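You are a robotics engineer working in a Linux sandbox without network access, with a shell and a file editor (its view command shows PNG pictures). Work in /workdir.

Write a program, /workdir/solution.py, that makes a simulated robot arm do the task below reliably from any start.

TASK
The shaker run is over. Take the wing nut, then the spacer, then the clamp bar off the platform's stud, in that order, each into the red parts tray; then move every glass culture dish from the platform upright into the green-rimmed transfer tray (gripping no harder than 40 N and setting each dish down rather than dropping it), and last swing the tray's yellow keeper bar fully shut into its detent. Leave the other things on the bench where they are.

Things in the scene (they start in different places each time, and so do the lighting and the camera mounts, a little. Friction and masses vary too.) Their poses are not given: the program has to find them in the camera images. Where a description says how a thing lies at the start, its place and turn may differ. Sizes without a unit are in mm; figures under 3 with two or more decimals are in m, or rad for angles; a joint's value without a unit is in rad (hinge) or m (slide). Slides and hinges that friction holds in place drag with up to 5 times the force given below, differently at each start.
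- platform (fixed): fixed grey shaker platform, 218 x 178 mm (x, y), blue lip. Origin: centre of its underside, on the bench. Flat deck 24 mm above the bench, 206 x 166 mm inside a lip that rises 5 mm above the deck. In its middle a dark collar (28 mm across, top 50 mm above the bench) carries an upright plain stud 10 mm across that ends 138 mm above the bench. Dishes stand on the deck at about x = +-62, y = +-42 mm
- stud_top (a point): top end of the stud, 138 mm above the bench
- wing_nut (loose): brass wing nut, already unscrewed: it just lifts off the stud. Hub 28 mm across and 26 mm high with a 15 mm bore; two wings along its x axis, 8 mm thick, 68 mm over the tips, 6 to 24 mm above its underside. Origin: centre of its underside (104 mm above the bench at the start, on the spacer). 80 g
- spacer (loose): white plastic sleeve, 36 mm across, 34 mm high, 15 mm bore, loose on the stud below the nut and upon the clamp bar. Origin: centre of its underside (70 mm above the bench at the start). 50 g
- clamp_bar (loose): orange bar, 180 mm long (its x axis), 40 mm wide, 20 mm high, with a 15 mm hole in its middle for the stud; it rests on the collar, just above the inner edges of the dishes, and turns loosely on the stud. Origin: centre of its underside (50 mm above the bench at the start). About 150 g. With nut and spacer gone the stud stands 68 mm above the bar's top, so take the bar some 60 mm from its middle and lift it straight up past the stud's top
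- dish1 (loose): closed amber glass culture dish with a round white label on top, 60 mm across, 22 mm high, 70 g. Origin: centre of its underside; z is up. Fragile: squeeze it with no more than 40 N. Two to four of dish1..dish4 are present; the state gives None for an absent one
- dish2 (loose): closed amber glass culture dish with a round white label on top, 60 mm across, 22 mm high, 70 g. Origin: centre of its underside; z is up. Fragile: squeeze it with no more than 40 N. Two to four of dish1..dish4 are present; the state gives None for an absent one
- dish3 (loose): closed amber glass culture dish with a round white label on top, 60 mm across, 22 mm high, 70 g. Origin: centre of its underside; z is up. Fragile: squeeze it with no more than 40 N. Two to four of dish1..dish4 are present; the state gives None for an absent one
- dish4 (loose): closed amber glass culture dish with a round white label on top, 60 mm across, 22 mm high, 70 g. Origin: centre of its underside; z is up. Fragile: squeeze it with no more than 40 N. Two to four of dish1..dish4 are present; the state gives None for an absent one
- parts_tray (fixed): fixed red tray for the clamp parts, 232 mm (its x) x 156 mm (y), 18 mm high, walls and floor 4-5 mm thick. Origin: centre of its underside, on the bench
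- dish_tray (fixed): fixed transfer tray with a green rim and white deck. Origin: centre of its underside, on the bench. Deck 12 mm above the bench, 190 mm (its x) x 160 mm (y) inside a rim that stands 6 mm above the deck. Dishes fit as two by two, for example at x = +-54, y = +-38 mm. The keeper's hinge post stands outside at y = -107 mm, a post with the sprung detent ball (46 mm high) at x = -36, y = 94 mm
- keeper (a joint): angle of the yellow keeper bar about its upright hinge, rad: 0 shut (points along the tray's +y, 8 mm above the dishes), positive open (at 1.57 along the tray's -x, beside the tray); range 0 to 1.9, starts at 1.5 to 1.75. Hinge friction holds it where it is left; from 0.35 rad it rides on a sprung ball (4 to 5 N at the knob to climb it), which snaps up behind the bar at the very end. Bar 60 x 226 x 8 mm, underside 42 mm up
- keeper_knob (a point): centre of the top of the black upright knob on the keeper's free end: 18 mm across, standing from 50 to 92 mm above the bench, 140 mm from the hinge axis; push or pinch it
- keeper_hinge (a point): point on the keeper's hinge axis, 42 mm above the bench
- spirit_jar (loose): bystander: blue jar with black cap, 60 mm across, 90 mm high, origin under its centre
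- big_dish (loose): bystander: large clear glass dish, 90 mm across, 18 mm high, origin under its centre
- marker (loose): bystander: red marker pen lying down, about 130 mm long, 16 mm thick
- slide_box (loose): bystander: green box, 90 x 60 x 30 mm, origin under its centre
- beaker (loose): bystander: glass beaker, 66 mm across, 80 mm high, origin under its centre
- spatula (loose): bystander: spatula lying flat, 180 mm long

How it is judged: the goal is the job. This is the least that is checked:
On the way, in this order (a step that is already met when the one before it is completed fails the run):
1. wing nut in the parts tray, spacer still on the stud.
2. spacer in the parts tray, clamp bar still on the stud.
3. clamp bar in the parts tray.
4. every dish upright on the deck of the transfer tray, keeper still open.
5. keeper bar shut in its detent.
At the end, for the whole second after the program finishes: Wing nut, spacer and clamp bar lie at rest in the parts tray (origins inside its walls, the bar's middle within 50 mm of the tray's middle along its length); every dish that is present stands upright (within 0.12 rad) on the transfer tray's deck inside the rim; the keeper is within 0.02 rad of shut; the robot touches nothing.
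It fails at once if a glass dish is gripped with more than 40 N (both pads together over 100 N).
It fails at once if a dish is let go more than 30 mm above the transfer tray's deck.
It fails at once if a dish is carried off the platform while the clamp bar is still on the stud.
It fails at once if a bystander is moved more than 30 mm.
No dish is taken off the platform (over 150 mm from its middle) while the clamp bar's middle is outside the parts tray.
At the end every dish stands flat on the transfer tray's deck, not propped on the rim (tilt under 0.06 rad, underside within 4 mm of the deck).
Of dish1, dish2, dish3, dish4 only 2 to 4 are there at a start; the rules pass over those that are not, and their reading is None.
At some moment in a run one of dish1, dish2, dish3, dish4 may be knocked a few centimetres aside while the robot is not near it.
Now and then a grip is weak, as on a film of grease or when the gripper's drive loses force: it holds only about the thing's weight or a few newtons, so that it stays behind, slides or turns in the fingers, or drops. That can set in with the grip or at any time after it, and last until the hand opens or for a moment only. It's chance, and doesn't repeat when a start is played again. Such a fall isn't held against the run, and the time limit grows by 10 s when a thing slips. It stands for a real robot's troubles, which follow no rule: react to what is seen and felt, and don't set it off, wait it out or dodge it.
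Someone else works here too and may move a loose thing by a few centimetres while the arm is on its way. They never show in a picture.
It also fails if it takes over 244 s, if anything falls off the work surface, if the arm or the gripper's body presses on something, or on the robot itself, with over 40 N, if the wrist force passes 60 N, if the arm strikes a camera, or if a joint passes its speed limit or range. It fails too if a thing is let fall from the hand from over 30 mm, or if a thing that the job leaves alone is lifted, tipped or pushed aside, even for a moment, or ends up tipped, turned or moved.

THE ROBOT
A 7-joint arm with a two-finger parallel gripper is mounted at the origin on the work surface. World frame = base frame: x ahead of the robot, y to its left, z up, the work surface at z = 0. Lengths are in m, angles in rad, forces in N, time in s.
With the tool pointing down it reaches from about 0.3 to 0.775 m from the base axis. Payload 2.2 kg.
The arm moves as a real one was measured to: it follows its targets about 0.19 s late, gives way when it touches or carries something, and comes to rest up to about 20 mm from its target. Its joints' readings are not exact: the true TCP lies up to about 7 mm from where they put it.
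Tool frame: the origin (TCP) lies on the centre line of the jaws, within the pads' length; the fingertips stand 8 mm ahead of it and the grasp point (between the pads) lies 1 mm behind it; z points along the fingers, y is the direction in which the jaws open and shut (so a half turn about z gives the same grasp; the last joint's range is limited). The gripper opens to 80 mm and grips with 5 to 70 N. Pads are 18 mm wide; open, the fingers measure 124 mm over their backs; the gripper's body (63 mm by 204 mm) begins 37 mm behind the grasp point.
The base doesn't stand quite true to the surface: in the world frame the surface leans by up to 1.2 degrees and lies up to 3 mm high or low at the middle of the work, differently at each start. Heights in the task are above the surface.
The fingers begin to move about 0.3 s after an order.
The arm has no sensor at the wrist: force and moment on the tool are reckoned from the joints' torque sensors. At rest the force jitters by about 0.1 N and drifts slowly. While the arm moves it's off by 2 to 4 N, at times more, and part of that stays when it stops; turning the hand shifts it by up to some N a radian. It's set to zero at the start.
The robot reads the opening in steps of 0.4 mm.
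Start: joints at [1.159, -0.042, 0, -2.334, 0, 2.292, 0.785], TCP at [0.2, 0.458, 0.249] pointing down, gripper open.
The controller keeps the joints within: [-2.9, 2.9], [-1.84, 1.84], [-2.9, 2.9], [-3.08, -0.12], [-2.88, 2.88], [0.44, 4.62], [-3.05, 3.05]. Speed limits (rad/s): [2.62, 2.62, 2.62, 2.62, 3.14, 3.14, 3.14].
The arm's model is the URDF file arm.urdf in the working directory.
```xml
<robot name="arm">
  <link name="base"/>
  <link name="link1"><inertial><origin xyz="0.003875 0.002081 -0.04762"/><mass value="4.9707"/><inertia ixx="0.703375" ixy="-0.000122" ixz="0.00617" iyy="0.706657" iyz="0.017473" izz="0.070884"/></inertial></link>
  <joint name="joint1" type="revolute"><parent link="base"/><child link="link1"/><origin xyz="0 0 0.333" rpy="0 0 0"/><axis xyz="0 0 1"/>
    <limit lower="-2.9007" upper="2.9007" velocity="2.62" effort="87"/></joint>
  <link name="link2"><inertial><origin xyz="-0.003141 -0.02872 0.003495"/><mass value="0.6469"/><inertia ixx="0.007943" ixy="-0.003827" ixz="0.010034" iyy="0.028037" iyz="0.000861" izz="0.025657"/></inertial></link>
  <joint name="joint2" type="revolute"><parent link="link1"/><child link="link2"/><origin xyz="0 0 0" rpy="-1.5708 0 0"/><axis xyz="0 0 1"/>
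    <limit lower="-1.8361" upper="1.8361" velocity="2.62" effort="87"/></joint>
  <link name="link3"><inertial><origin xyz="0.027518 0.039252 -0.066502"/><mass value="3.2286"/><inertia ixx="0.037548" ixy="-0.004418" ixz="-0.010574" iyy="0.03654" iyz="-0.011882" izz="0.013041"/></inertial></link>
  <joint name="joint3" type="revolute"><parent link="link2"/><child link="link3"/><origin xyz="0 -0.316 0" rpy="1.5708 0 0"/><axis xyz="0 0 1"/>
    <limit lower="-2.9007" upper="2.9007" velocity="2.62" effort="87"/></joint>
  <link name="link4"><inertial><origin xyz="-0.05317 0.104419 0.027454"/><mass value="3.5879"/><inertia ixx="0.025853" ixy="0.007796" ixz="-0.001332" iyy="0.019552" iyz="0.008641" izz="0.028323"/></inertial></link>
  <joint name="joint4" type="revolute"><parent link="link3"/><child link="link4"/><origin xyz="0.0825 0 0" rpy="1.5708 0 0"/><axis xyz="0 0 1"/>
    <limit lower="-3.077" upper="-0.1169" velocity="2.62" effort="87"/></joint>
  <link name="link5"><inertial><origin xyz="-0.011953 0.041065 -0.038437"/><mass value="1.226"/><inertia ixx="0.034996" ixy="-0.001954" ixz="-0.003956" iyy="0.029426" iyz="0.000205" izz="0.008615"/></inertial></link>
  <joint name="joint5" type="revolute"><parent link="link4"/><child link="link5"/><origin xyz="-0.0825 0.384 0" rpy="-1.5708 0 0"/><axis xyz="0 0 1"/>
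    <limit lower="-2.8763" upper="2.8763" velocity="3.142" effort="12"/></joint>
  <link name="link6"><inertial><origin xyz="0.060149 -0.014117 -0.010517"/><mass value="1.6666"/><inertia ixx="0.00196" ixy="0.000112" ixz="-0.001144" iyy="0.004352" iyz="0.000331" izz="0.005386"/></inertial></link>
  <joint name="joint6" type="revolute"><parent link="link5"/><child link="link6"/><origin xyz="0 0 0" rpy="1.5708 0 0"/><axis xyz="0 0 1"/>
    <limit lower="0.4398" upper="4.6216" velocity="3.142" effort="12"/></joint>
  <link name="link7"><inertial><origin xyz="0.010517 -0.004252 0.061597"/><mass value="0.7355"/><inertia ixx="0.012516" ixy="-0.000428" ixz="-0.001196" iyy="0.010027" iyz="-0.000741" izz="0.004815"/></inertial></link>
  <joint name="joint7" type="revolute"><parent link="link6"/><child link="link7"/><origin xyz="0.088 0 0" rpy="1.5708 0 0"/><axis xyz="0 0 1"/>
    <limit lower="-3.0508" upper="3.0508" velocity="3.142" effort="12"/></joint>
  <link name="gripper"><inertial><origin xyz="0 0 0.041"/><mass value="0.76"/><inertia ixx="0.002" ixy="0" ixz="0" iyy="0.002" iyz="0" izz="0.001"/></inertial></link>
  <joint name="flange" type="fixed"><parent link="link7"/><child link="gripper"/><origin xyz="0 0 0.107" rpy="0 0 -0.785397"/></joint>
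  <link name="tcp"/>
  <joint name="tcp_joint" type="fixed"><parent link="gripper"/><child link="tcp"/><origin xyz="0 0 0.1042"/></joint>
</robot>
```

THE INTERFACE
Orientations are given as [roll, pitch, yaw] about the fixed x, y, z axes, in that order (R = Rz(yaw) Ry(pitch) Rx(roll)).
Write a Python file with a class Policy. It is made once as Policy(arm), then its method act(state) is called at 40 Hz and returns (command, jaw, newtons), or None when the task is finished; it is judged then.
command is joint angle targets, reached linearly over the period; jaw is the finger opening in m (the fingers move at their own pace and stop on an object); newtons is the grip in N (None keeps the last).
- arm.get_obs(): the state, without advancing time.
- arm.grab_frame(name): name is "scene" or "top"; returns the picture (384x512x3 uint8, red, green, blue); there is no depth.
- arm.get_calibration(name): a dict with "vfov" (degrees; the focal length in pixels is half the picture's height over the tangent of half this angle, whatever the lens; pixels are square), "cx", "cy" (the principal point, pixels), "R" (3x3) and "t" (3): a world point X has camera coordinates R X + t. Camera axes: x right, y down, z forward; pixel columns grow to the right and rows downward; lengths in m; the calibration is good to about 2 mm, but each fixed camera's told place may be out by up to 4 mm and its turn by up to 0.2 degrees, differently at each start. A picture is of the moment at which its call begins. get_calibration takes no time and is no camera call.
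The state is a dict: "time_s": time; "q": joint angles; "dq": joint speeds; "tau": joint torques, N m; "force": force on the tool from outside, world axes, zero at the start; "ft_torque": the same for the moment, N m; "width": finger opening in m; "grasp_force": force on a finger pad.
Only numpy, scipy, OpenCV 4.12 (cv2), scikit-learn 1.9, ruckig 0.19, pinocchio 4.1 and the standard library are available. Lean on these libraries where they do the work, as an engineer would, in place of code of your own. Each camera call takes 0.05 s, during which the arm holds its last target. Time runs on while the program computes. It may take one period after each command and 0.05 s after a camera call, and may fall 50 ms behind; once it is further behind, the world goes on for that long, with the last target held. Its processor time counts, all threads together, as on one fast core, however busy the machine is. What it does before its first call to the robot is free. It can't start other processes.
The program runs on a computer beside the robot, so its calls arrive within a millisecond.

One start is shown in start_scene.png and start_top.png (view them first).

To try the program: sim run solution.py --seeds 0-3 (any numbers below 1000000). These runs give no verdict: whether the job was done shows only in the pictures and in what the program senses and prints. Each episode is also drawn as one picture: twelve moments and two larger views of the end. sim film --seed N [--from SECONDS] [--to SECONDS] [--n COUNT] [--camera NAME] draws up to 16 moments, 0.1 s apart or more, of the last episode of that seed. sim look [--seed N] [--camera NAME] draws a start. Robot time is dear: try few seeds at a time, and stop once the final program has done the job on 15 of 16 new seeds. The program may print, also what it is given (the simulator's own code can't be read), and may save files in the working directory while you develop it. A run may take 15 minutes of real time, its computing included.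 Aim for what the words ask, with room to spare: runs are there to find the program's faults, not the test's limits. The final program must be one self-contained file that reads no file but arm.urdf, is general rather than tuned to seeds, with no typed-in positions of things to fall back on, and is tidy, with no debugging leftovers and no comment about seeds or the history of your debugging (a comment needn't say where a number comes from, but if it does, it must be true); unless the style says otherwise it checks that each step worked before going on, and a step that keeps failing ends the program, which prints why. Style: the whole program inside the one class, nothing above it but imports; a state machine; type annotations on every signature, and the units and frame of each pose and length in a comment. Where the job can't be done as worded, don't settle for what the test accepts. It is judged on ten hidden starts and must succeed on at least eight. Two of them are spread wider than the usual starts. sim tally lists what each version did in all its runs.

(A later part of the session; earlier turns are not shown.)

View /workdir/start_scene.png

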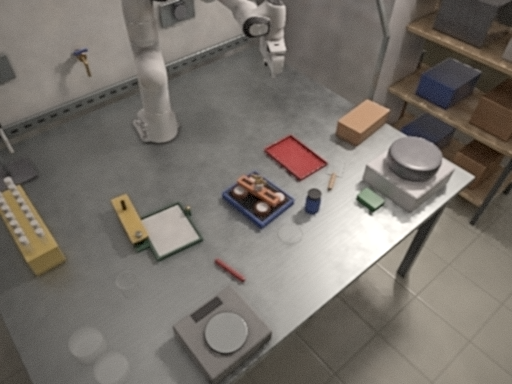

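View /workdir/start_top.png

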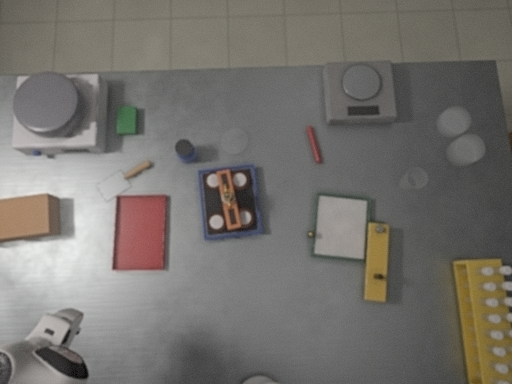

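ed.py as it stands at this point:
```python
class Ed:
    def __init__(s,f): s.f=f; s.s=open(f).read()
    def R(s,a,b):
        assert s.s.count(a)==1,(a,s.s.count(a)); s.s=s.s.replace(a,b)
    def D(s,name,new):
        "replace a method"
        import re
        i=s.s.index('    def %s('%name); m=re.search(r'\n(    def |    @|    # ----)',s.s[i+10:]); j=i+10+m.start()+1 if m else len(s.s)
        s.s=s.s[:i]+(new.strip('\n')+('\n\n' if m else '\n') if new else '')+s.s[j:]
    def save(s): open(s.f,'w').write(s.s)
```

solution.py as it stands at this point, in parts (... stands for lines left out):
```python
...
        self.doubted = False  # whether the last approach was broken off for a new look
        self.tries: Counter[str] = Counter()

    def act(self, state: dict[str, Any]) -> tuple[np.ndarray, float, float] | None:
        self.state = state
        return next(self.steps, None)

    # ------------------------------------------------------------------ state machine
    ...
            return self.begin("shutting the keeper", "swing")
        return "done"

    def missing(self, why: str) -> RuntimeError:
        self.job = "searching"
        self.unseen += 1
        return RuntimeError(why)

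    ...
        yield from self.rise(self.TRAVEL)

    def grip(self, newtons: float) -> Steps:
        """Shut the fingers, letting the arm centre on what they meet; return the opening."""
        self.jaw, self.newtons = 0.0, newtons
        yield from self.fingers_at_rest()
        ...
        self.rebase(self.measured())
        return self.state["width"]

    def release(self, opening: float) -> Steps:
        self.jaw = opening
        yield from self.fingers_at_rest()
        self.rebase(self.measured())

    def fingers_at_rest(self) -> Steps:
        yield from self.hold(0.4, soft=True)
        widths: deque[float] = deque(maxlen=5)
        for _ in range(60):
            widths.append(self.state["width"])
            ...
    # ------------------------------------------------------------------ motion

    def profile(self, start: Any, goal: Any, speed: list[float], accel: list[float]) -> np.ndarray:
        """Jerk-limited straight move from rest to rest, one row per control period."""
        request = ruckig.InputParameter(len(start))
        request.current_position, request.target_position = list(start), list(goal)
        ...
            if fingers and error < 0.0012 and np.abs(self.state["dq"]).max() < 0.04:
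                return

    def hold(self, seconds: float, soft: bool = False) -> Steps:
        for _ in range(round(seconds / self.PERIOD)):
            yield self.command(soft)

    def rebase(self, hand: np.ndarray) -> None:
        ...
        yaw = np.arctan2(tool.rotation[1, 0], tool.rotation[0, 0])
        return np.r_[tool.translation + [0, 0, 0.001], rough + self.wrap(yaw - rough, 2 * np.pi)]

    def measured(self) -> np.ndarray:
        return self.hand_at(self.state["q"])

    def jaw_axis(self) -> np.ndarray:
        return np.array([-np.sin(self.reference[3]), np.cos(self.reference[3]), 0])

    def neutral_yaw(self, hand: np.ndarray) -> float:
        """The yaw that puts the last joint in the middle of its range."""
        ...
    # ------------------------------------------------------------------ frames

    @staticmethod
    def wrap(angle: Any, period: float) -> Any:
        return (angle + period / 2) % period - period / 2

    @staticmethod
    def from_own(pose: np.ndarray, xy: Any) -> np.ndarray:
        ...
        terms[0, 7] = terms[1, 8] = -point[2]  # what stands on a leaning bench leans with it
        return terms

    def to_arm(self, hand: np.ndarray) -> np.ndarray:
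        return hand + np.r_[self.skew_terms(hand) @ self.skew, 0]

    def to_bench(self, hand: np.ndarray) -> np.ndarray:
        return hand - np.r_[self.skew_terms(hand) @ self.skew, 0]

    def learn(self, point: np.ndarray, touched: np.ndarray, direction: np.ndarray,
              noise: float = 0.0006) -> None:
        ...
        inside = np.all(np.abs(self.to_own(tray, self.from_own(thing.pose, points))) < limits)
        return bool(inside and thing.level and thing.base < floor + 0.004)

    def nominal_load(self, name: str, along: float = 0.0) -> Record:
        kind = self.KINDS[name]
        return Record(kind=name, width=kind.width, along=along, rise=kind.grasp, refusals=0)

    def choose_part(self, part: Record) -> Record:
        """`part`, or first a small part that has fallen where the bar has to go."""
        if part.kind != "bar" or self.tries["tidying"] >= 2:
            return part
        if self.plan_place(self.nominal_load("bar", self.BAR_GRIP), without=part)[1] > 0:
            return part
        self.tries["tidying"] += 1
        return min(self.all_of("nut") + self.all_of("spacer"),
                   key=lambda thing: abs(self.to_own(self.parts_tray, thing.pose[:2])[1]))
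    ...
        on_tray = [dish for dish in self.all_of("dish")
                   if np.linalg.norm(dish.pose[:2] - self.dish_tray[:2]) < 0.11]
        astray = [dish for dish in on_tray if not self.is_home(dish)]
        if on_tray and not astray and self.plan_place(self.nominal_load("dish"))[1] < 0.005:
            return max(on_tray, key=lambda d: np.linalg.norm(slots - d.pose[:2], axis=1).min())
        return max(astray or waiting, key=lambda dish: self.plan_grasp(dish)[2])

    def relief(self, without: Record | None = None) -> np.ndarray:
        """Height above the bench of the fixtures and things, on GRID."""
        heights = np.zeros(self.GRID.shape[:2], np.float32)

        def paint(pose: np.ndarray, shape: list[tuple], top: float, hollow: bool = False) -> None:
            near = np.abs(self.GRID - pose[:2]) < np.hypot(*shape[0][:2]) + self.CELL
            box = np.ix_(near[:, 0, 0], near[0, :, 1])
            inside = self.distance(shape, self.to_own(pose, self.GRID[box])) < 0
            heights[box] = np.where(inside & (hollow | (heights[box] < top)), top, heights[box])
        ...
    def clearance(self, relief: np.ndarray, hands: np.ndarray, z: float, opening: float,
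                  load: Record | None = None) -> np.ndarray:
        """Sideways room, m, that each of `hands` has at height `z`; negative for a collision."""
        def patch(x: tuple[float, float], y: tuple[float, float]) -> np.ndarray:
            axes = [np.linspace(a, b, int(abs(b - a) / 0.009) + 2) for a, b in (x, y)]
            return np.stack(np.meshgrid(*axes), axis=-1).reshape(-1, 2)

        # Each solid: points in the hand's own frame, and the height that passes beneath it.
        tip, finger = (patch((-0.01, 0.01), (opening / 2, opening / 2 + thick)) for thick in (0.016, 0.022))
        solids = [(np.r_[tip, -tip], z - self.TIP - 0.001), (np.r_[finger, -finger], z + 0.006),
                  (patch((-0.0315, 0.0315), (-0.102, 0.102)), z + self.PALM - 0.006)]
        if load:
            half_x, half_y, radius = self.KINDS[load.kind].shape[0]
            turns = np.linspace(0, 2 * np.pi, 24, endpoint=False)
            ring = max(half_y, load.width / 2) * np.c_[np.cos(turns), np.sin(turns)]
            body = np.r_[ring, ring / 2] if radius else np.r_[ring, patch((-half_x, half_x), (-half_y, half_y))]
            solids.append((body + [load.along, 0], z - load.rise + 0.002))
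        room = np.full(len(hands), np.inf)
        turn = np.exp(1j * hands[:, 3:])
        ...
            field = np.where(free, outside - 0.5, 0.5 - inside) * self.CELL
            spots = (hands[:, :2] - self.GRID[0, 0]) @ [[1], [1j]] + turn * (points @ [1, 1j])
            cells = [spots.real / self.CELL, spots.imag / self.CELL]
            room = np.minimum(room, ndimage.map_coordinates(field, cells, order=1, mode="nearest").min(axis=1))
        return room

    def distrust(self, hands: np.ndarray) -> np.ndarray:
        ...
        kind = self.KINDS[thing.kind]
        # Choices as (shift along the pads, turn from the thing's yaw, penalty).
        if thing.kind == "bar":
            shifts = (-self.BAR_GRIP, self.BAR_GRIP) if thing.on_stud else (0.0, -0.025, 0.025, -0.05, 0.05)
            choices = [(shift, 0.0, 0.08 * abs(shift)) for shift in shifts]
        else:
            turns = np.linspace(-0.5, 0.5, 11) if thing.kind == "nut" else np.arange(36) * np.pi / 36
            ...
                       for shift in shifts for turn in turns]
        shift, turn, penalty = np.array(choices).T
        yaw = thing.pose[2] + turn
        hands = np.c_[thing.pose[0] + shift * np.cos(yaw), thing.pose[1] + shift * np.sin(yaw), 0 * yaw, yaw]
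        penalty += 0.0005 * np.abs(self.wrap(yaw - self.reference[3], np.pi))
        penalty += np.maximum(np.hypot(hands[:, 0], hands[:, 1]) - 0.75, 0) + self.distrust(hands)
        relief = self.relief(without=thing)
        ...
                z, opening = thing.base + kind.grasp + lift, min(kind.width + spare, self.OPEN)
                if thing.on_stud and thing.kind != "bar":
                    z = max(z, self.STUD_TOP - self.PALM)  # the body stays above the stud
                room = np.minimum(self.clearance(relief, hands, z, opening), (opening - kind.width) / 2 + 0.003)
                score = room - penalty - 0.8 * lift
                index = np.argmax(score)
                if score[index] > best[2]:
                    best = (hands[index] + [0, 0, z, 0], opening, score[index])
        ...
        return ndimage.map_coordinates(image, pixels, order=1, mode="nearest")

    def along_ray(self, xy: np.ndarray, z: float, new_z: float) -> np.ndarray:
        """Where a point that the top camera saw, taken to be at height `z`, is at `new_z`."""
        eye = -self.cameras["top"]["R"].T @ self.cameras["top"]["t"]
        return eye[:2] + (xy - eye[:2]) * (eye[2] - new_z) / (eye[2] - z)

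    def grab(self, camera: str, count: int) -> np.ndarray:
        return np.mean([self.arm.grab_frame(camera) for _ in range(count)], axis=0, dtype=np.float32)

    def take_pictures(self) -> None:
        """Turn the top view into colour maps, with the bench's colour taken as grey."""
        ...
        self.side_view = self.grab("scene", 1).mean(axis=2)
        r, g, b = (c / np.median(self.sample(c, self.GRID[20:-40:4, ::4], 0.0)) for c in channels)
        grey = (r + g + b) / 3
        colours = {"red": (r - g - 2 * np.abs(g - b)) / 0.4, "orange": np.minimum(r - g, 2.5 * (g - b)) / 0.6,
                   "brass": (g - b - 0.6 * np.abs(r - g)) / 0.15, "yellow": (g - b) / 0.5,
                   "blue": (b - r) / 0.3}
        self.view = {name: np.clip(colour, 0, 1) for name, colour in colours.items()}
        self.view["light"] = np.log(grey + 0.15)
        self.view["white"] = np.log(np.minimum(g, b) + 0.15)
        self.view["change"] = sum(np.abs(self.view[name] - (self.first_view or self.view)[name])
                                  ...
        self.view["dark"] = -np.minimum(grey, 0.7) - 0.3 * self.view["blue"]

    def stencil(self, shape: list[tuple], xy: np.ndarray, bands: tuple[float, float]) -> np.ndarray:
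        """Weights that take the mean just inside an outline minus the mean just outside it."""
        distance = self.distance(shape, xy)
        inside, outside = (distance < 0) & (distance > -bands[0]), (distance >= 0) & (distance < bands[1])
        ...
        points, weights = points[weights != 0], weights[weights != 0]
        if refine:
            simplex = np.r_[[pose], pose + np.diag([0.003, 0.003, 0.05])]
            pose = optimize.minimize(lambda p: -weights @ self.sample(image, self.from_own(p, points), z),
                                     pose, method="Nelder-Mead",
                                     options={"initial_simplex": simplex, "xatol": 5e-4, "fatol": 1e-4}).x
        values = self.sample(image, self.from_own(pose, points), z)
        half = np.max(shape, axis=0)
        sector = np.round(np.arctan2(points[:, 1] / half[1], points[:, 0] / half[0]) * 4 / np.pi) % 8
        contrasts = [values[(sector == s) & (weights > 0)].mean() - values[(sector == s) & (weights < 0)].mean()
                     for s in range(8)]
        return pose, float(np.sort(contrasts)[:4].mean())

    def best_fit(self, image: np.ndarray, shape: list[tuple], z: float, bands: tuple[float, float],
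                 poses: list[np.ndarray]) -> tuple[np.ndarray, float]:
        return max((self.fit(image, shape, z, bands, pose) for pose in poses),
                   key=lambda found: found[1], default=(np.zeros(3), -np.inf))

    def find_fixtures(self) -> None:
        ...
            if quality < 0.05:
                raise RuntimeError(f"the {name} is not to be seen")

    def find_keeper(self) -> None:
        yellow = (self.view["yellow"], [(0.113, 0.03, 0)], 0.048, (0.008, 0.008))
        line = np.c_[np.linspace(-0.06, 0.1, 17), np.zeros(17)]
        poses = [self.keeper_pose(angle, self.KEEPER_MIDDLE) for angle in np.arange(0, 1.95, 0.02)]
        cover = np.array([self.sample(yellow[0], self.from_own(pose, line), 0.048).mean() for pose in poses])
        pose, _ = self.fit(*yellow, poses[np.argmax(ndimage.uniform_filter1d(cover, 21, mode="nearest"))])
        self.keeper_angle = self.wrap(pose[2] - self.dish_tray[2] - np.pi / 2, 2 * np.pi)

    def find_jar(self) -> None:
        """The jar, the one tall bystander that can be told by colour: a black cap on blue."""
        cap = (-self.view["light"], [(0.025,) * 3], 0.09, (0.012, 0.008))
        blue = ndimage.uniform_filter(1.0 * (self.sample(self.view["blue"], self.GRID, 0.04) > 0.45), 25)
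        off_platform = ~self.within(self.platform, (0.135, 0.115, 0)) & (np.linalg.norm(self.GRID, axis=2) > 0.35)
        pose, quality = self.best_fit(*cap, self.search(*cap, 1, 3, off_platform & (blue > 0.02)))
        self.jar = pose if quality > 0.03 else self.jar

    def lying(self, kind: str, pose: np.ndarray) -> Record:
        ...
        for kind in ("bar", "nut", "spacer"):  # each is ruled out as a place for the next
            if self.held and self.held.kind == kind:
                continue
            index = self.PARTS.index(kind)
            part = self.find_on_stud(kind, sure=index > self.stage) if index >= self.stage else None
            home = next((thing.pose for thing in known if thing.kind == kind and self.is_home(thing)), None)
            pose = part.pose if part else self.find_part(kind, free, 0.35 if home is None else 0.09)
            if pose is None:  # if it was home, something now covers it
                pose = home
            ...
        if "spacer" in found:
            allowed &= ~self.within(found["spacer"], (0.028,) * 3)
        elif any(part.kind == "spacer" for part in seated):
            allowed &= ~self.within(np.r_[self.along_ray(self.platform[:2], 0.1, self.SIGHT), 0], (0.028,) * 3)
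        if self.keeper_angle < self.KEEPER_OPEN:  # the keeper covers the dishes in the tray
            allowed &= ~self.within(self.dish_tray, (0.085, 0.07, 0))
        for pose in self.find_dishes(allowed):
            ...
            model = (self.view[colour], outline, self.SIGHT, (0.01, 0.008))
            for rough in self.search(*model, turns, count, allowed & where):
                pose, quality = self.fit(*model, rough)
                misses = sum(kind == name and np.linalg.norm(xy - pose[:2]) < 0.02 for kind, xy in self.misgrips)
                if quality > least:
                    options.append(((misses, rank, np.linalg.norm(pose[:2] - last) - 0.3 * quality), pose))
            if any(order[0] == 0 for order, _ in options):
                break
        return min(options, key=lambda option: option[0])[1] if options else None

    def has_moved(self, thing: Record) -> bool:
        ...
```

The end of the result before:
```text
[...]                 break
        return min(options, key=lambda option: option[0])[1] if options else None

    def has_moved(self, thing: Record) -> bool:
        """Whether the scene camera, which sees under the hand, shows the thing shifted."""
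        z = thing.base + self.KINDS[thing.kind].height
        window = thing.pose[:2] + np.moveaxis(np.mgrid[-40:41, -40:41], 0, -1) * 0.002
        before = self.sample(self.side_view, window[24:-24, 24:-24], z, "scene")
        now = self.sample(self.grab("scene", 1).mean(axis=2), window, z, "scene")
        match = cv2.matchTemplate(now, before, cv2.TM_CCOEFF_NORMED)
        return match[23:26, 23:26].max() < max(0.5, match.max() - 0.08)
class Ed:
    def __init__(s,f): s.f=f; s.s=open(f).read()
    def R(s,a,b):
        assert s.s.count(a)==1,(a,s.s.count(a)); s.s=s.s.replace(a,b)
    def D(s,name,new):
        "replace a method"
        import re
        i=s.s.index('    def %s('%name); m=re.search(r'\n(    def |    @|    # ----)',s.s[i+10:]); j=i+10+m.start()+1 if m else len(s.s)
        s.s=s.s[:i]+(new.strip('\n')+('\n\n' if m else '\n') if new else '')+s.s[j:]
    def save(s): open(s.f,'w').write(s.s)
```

```bash
cd /workdir && cp solution.py solution_prev.py && cat > e9.py <<'EOF'
from ed import Ed
e=Ed('solution.py')
e.R('''            index = self.PARTS.index(kind)
            part = self.find_on_stud(kind, sure=index > self.stage) if index >= self.stage else None
            home = next((thing.pose for thing in known if thing.kind == kind and self.is_home(thing)), None)
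''','''            part = None
            if self.PARTS.index(kind) >= self.stage:
                part = self.find_on_stud(kind, sure=not self.tries[f"begun {kind}"])
            home = next((old.pose for old in known if old.kind == kind and self.is_home(old)), None)
''')
e.R('''        if on_tray and not astray and self.plan_place(self.nominal_load("dish"))[1] < 0.005:
            return max''','''        may_tidy = on_tray and not astray and self.tries["tidying dishes"] < 3
        if may_tidy and self.plan_place(self.nominal_load("dish"))[1] < 0.005:
            self.tries["tidying dishes"] += 1
            return max''')
e.R('self.tries["tidying"] >= 2','self.tries["tidying parts"] >= 2')
e.R('self.tries["tidying"] += 1','self.tries["tidying parts"] += 1')
# docstrings
e.R('''float, float] | None:
        self.state = state''','''float, float] | None:
        """Joint targets (rad), finger opening (m) and grip (N); None once the machine stops."""
        self.state = state''')
e.R('''-> RuntimeError:
''','''-> RuntimeError:
        """The failure for a look that does not show everything."""
''')
e.R('''    def release(self, opening: float) -> Steps:
''','''    def release(self, opening: float) -> Steps:
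        """Open the fingers to `opening` (m)."""
''')
e.R('''    def fingers_at_rest(self) -> Steps:
''','''    def fingers_at_rest(self) -> Steps:
        """Wait until the fingers have obeyed their order and stopped."""
''')
e.R('return the opening."""','return the opening (m)."""')
e.R('''soft: bool = False) -> Steps:
''','''soft: bool = False) -> Steps:
        """Keep the reference where it is."""
''')
e.R('''    def measured(self) -> np.ndarray:
''','''    def measured(self) -> np.ndarray:
        """The hand in the arm frame, from the joint readings."""
''')
e.R('''    def jaw_axis(self) -> np.ndarray:
''','''    def jaw_axis(self) -> np.ndarray:
        """Unit vector, arm frame, along which the jaws open."""
''')
e.R('''period: float) -> Any:
''','''period: float) -> Any:
        """The angle (rad) brought within half a `period` of zero."""
''')
e.R('''    def to_arm(self, hand: np.ndarray) -> np.ndarray:
''','''    def to_arm(self, hand: np.ndarray) -> np.ndarray:
        """A hand from the bench frame to the arm frame."""
''')
e.R('''    def to_bench(self, hand: np.ndarray) -> np.ndarray:
''','''    def to_bench(self, hand: np.ndarray) -> np.ndarray:
        """A hand from the arm frame to the bench frame."""
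''')
e.R('''along: float = 0.0) -> Record:
''','''along: float = 0.0) -> Record:
        """The load of a planned grip, its middle `along` (m) the pads from the grasp point."""
''')
e.R('"""Height above the bench of the fixtures and things, on GRID."""','"""Height (m) above the bench of the fixtures and things, on GRID."""')
e.R('''hollow: bool = False) -> None:
''','''hollow: bool = False) -> None:
            """Raise the map to `top` (m) inside a shape or, if `hollow`, set it to that."""
''')
e.R('''y: tuple[float, float]) -> np.ndarray:
''','''y: tuple[float, float]) -> np.ndarray:
            """Points that fill a rectangle, m, in the hand's own frame."""
''')
e.R('''"""Where a point that the top camera saw, taken to be at height `z`, is at `new_z`."""''',
 '''"""Where (x, y, bench frame) a point in the top view, taken to be at height `z`, is if it
        is at `new_z` instead."""''')
e.R('''count: int) -> np.ndarray:
        return np.mean''','''count: int) -> np.ndarray:
        """The mean of `count` pictures."""
        return np.mean''')
e.R('''poses: list[np.ndarray]) -> tuple[np.ndarray, float]:
''','''poses: list[np.ndarray]) -> tuple[np.ndarray, float]:
        """The best of several poses after refining each, and its quality."""
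''')
e.R('''    def find_keeper(self) -> None:
''','''    def find_keeper(self) -> None:
        """The keeper's angle (rad, 0 when shut), from the outline of its yellow bar."""
''')
e.R('''"""Weights that take the mean just inside an outline minus the mean just outside it."""''',
'''"""Weights, for points in a shape's own frame, that take the mean just inside its outline
        minus the mean just outside it. `bands` are the two widths, m."""''')
e.R('"""Jerk-limited straight move from rest to rest, one row per control period."""',
 '"""Jerk-limited straight move from rest to rest, one row per control period (m or rad)."""')
# long lines
e.R('''        tip, finger = (patch((-0.01, 0.01), (opening / 2, opening / 2 + thick)) for thick in (0.016, 0.022))
''','''        tip, finger = (patch((-0.01, 0.01), (opening / 2, opening / 2 + thick))
                       for thick in (0.016, 0.022))
''')
e.R('''            body = np.r_[ring, ring / 2] if radius else np.r_[ring, patch((-half_x, half_x), (-half_y, half_y))]
''','''            body = np.r_[ring, ring / 2 if radius else patch((-half_x, half_x), (-half_y, half_y))]
''')
e.R('''            room = np.minimum(room, ndimage.map_coordinates(field, cells, order=1, mode="nearest").min(axis=1))
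''','''            gaps = ndimage.map_coordinates(field, cells, order=1, mode="nearest")
            room = np.minimum(room, gaps.min(axis=1))
''')
e.R('''            shifts = (-self.BAR_GRIP, self.BAR_GRIP) if thing.on_stud else (0.0, -0.025, 0.025, -0.05, 0.05)
''','''            shifts = ((-self.BAR_GRIP, self.BAR_GRIP) if thing.on_stud
                      else (0.0, -0.025, 0.025, -0.05, 0.05))
''')
e.R('''        hands = np.c_[thing.pose[0] + shift * np.cos(yaw), thing.pose[1] + shift * np.sin(yaw), 0 * yaw, yaw]
''','''        hands = np.c_[thing.pose[:2] + shift[:, None] * np.c_[np.cos(yaw), np.sin(yaw)], 0 * yaw, yaw]
''')
e.R('''                room = np.minimum(self.clearance(relief, hands, z, opening), (opening - kind.width) / 2 + 0.003)
''','''                room = np.minimum(self.clearance(relief, hands, z, opening),
                                  (opening - kind.width) / 2 + 0.003)
''')
e.R('''        colours = {"red": (r - g - 2 * np.abs(g - b)) / 0.4, "orange": np.minimum(r - g, 2.5 * (g - b)) / 0.6,
                   "brass": (g - b - 0.6 * np.abs(r - g)) / 0.15, "yellow": (g - b) / 0.5,
                   "blue": (b - r) / 0.3}
''','''        colours = {"red": (r - g - 2 * np.abs(g - b)) / 0.4,
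                   "orange": np.minimum(r - g, 2.5 * (g - b)) / 0.6,
                   "brass": (g - b - 0.6 * np.abs(r - g)) / 0.15,
                   "yellow": (g - b) / 0.5, "blue": (b - r) / 0.3}
''')
e.R('''            pose = optimize.minimize(lambda p: -weights @ self.sample(image, self.from_own(p, points), z),
                                     pose, method="Nelder-Mead",
                                     options={"initial_simplex": simplex, "xatol": 5e-4, "fatol": 1e-4}).x
''','''            pose = optimize.minimize(
                lambda p: -weights @ self.sample(image, self.from_own(p, points), z), pose,
                method="Nelder-Mead", options={"initial_simplex": simplex, "xatol": 5e-4, "fatol": 1e-4}).x
''')
e.R('''        contrasts = [values[(sector == s) & (weights > 0)].mean() - values[(sector == s) & (weights < 0)].mean()
                     for s in range(8)]
''','''        contrasts = [values[(sector == s) & (weights > 0)].mean()
                     - values[(sector == s) & (weights < 0)].mean() for s in range(8)]
''')
e.R('''        cover = np.array([self.sample(yellow[0], self.from_own(pose, line), 0.048).mean() for pose in poses])
        pose, _ = self.fit(*yellow, poses[np.argmax(ndimage.uniform_filter1d(cover, 21, mode="nearest"))])
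''','''        cover = [self.sample(yellow[0], self.from_own(pose, line), 0.048).mean() for pose in poses]
        rough = poses[np.argmax(ndimage.uniform_filter1d(np.array(cover), 21, mode="nearest"))]
        pose, _ = self.fit(*yellow, rough)
''')
e.R('''        off_platform = ~self.within(self.platform, (0.135, 0.115, 0)) & (np.linalg.norm(self.GRID, axis=2) > 0.35)
        pose, quality = self.best_fit(*cap, self.search(*cap, 1, 3, off_platform & (blue > 0.02)))
''','''        allowed = ~self.within(self.platform, (0.135, 0.115, 0)) & (blue > 0.02)
        allowed &= np.linalg.norm(self.GRID, axis=2) > 0.35
        pose, quality = self.best_fit(*cap, self.search(*cap, 1, 3, allowed))
''')
e.R('''            allowed &= ~self.within(np.r_[self.along_ray(self.platform[:2], 0.1, self.SIGHT), 0], (0.028,) * 3)
''','''            seen_at = self.along_ray(self.platform[:2], 0.1, self.SIGHT)
            allowed &= ~self.within(np.r_[seen_at, 0], (0.028,) * 3)
''')
e.R('''                misses = sum(kind == name and np.linalg.norm(xy - pose[:2]) < 0.02 for kind, xy in self.misgrips)
                if quality > least:
                    options.append(((misses, rank, np.linalg.norm(pose[:2] - last) - 0.3 * quality), pose))
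''','''                misses = sum(kind == name and np.linalg.norm(xy - pose[:2]) < 0.02
                             for kind, xy in self.misgrips)
                if quality > least:
                    doubt = np.linalg.norm(pose[:2] - last) - 0.3 * quality
                    options.append(((misses, rank, doubt), pose))
''')
e.save()
EOF
python3 e9.py && awk 'length>106{print FILENAME":"NR": "length}' solution.py; python3 -m pyflakes solution.py 2>/dev/null; sim run solution.py --seeds 100-103
```

```text
solution.py:969: 107
seed 100: ran (144.47 s, 6.8 s of it while the program computed)
  peaks (forces smoothed over 0.04 s; joint_speed as a share of its limit): {'wrist_N': 24.82, 'joint_speed': 0.61}; upsets: ['dish4 knocked at 7.1 s']
  printed:
    [142.5 s] done: 4 dishes moved, keeper at -0.001 rad
seed 101: ran (139.67 s, 6.67 s of it while the program computed)
  peaks (forces smoothed over 0.04 s; joint_speed as a share of its limit): {'wrist_N': 24.92, 'joint_speed': 0.56}; upsets: ['dish1 knocked at 26.4 s']
  printed:
    [137.7 s] done: 4 dishes moved, keeper at 0.010 rad
seed 102: ran (164.02 s, 7.34 s of it while the program computed)
  peaks (forces smoothed over 0.04 s; joint_speed as a share of its limit): {'wrist_N': 19.8, 'joint_speed': 0.63}; upsets: ['dish3 knocked at 9.4 s']
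  printed:
    [124.3 s] dish 4: it slipped out of the fingers
    [162.1 s] done: 4 dishes moved, keeper at -0.007 rad
seed 103: ran (116.09 s, 4.34 s of it while the program computed)
  peaks (forces smoothed over 0.04 s; joint_speed as a share of its limit): {'wrist_N': 22.55, 'joint_speed': 0.58}; upsets: ['dish3 knocked at 20.7 s']
  printed:
    [114.1 s] done: 2 dishes moved, keeper at -0.009 rad
seed 100 drawn, picture: /workdir/pics/film_50_100.png
seed 101 drawn, picture: /workdir/pics/film_50_101.png
seed 102 drawn, picture: /workdir/pics/film_50_102.png
seed 103 drawn, picture: /workdir/pics/film_50_103.png
4 run
```

View /workdir/pics/film_50_100.png

View /workdir/pics/film_50_101.png

View /workdir/pics/film_50_102.png

View /workdir/pics/film_50_103.png

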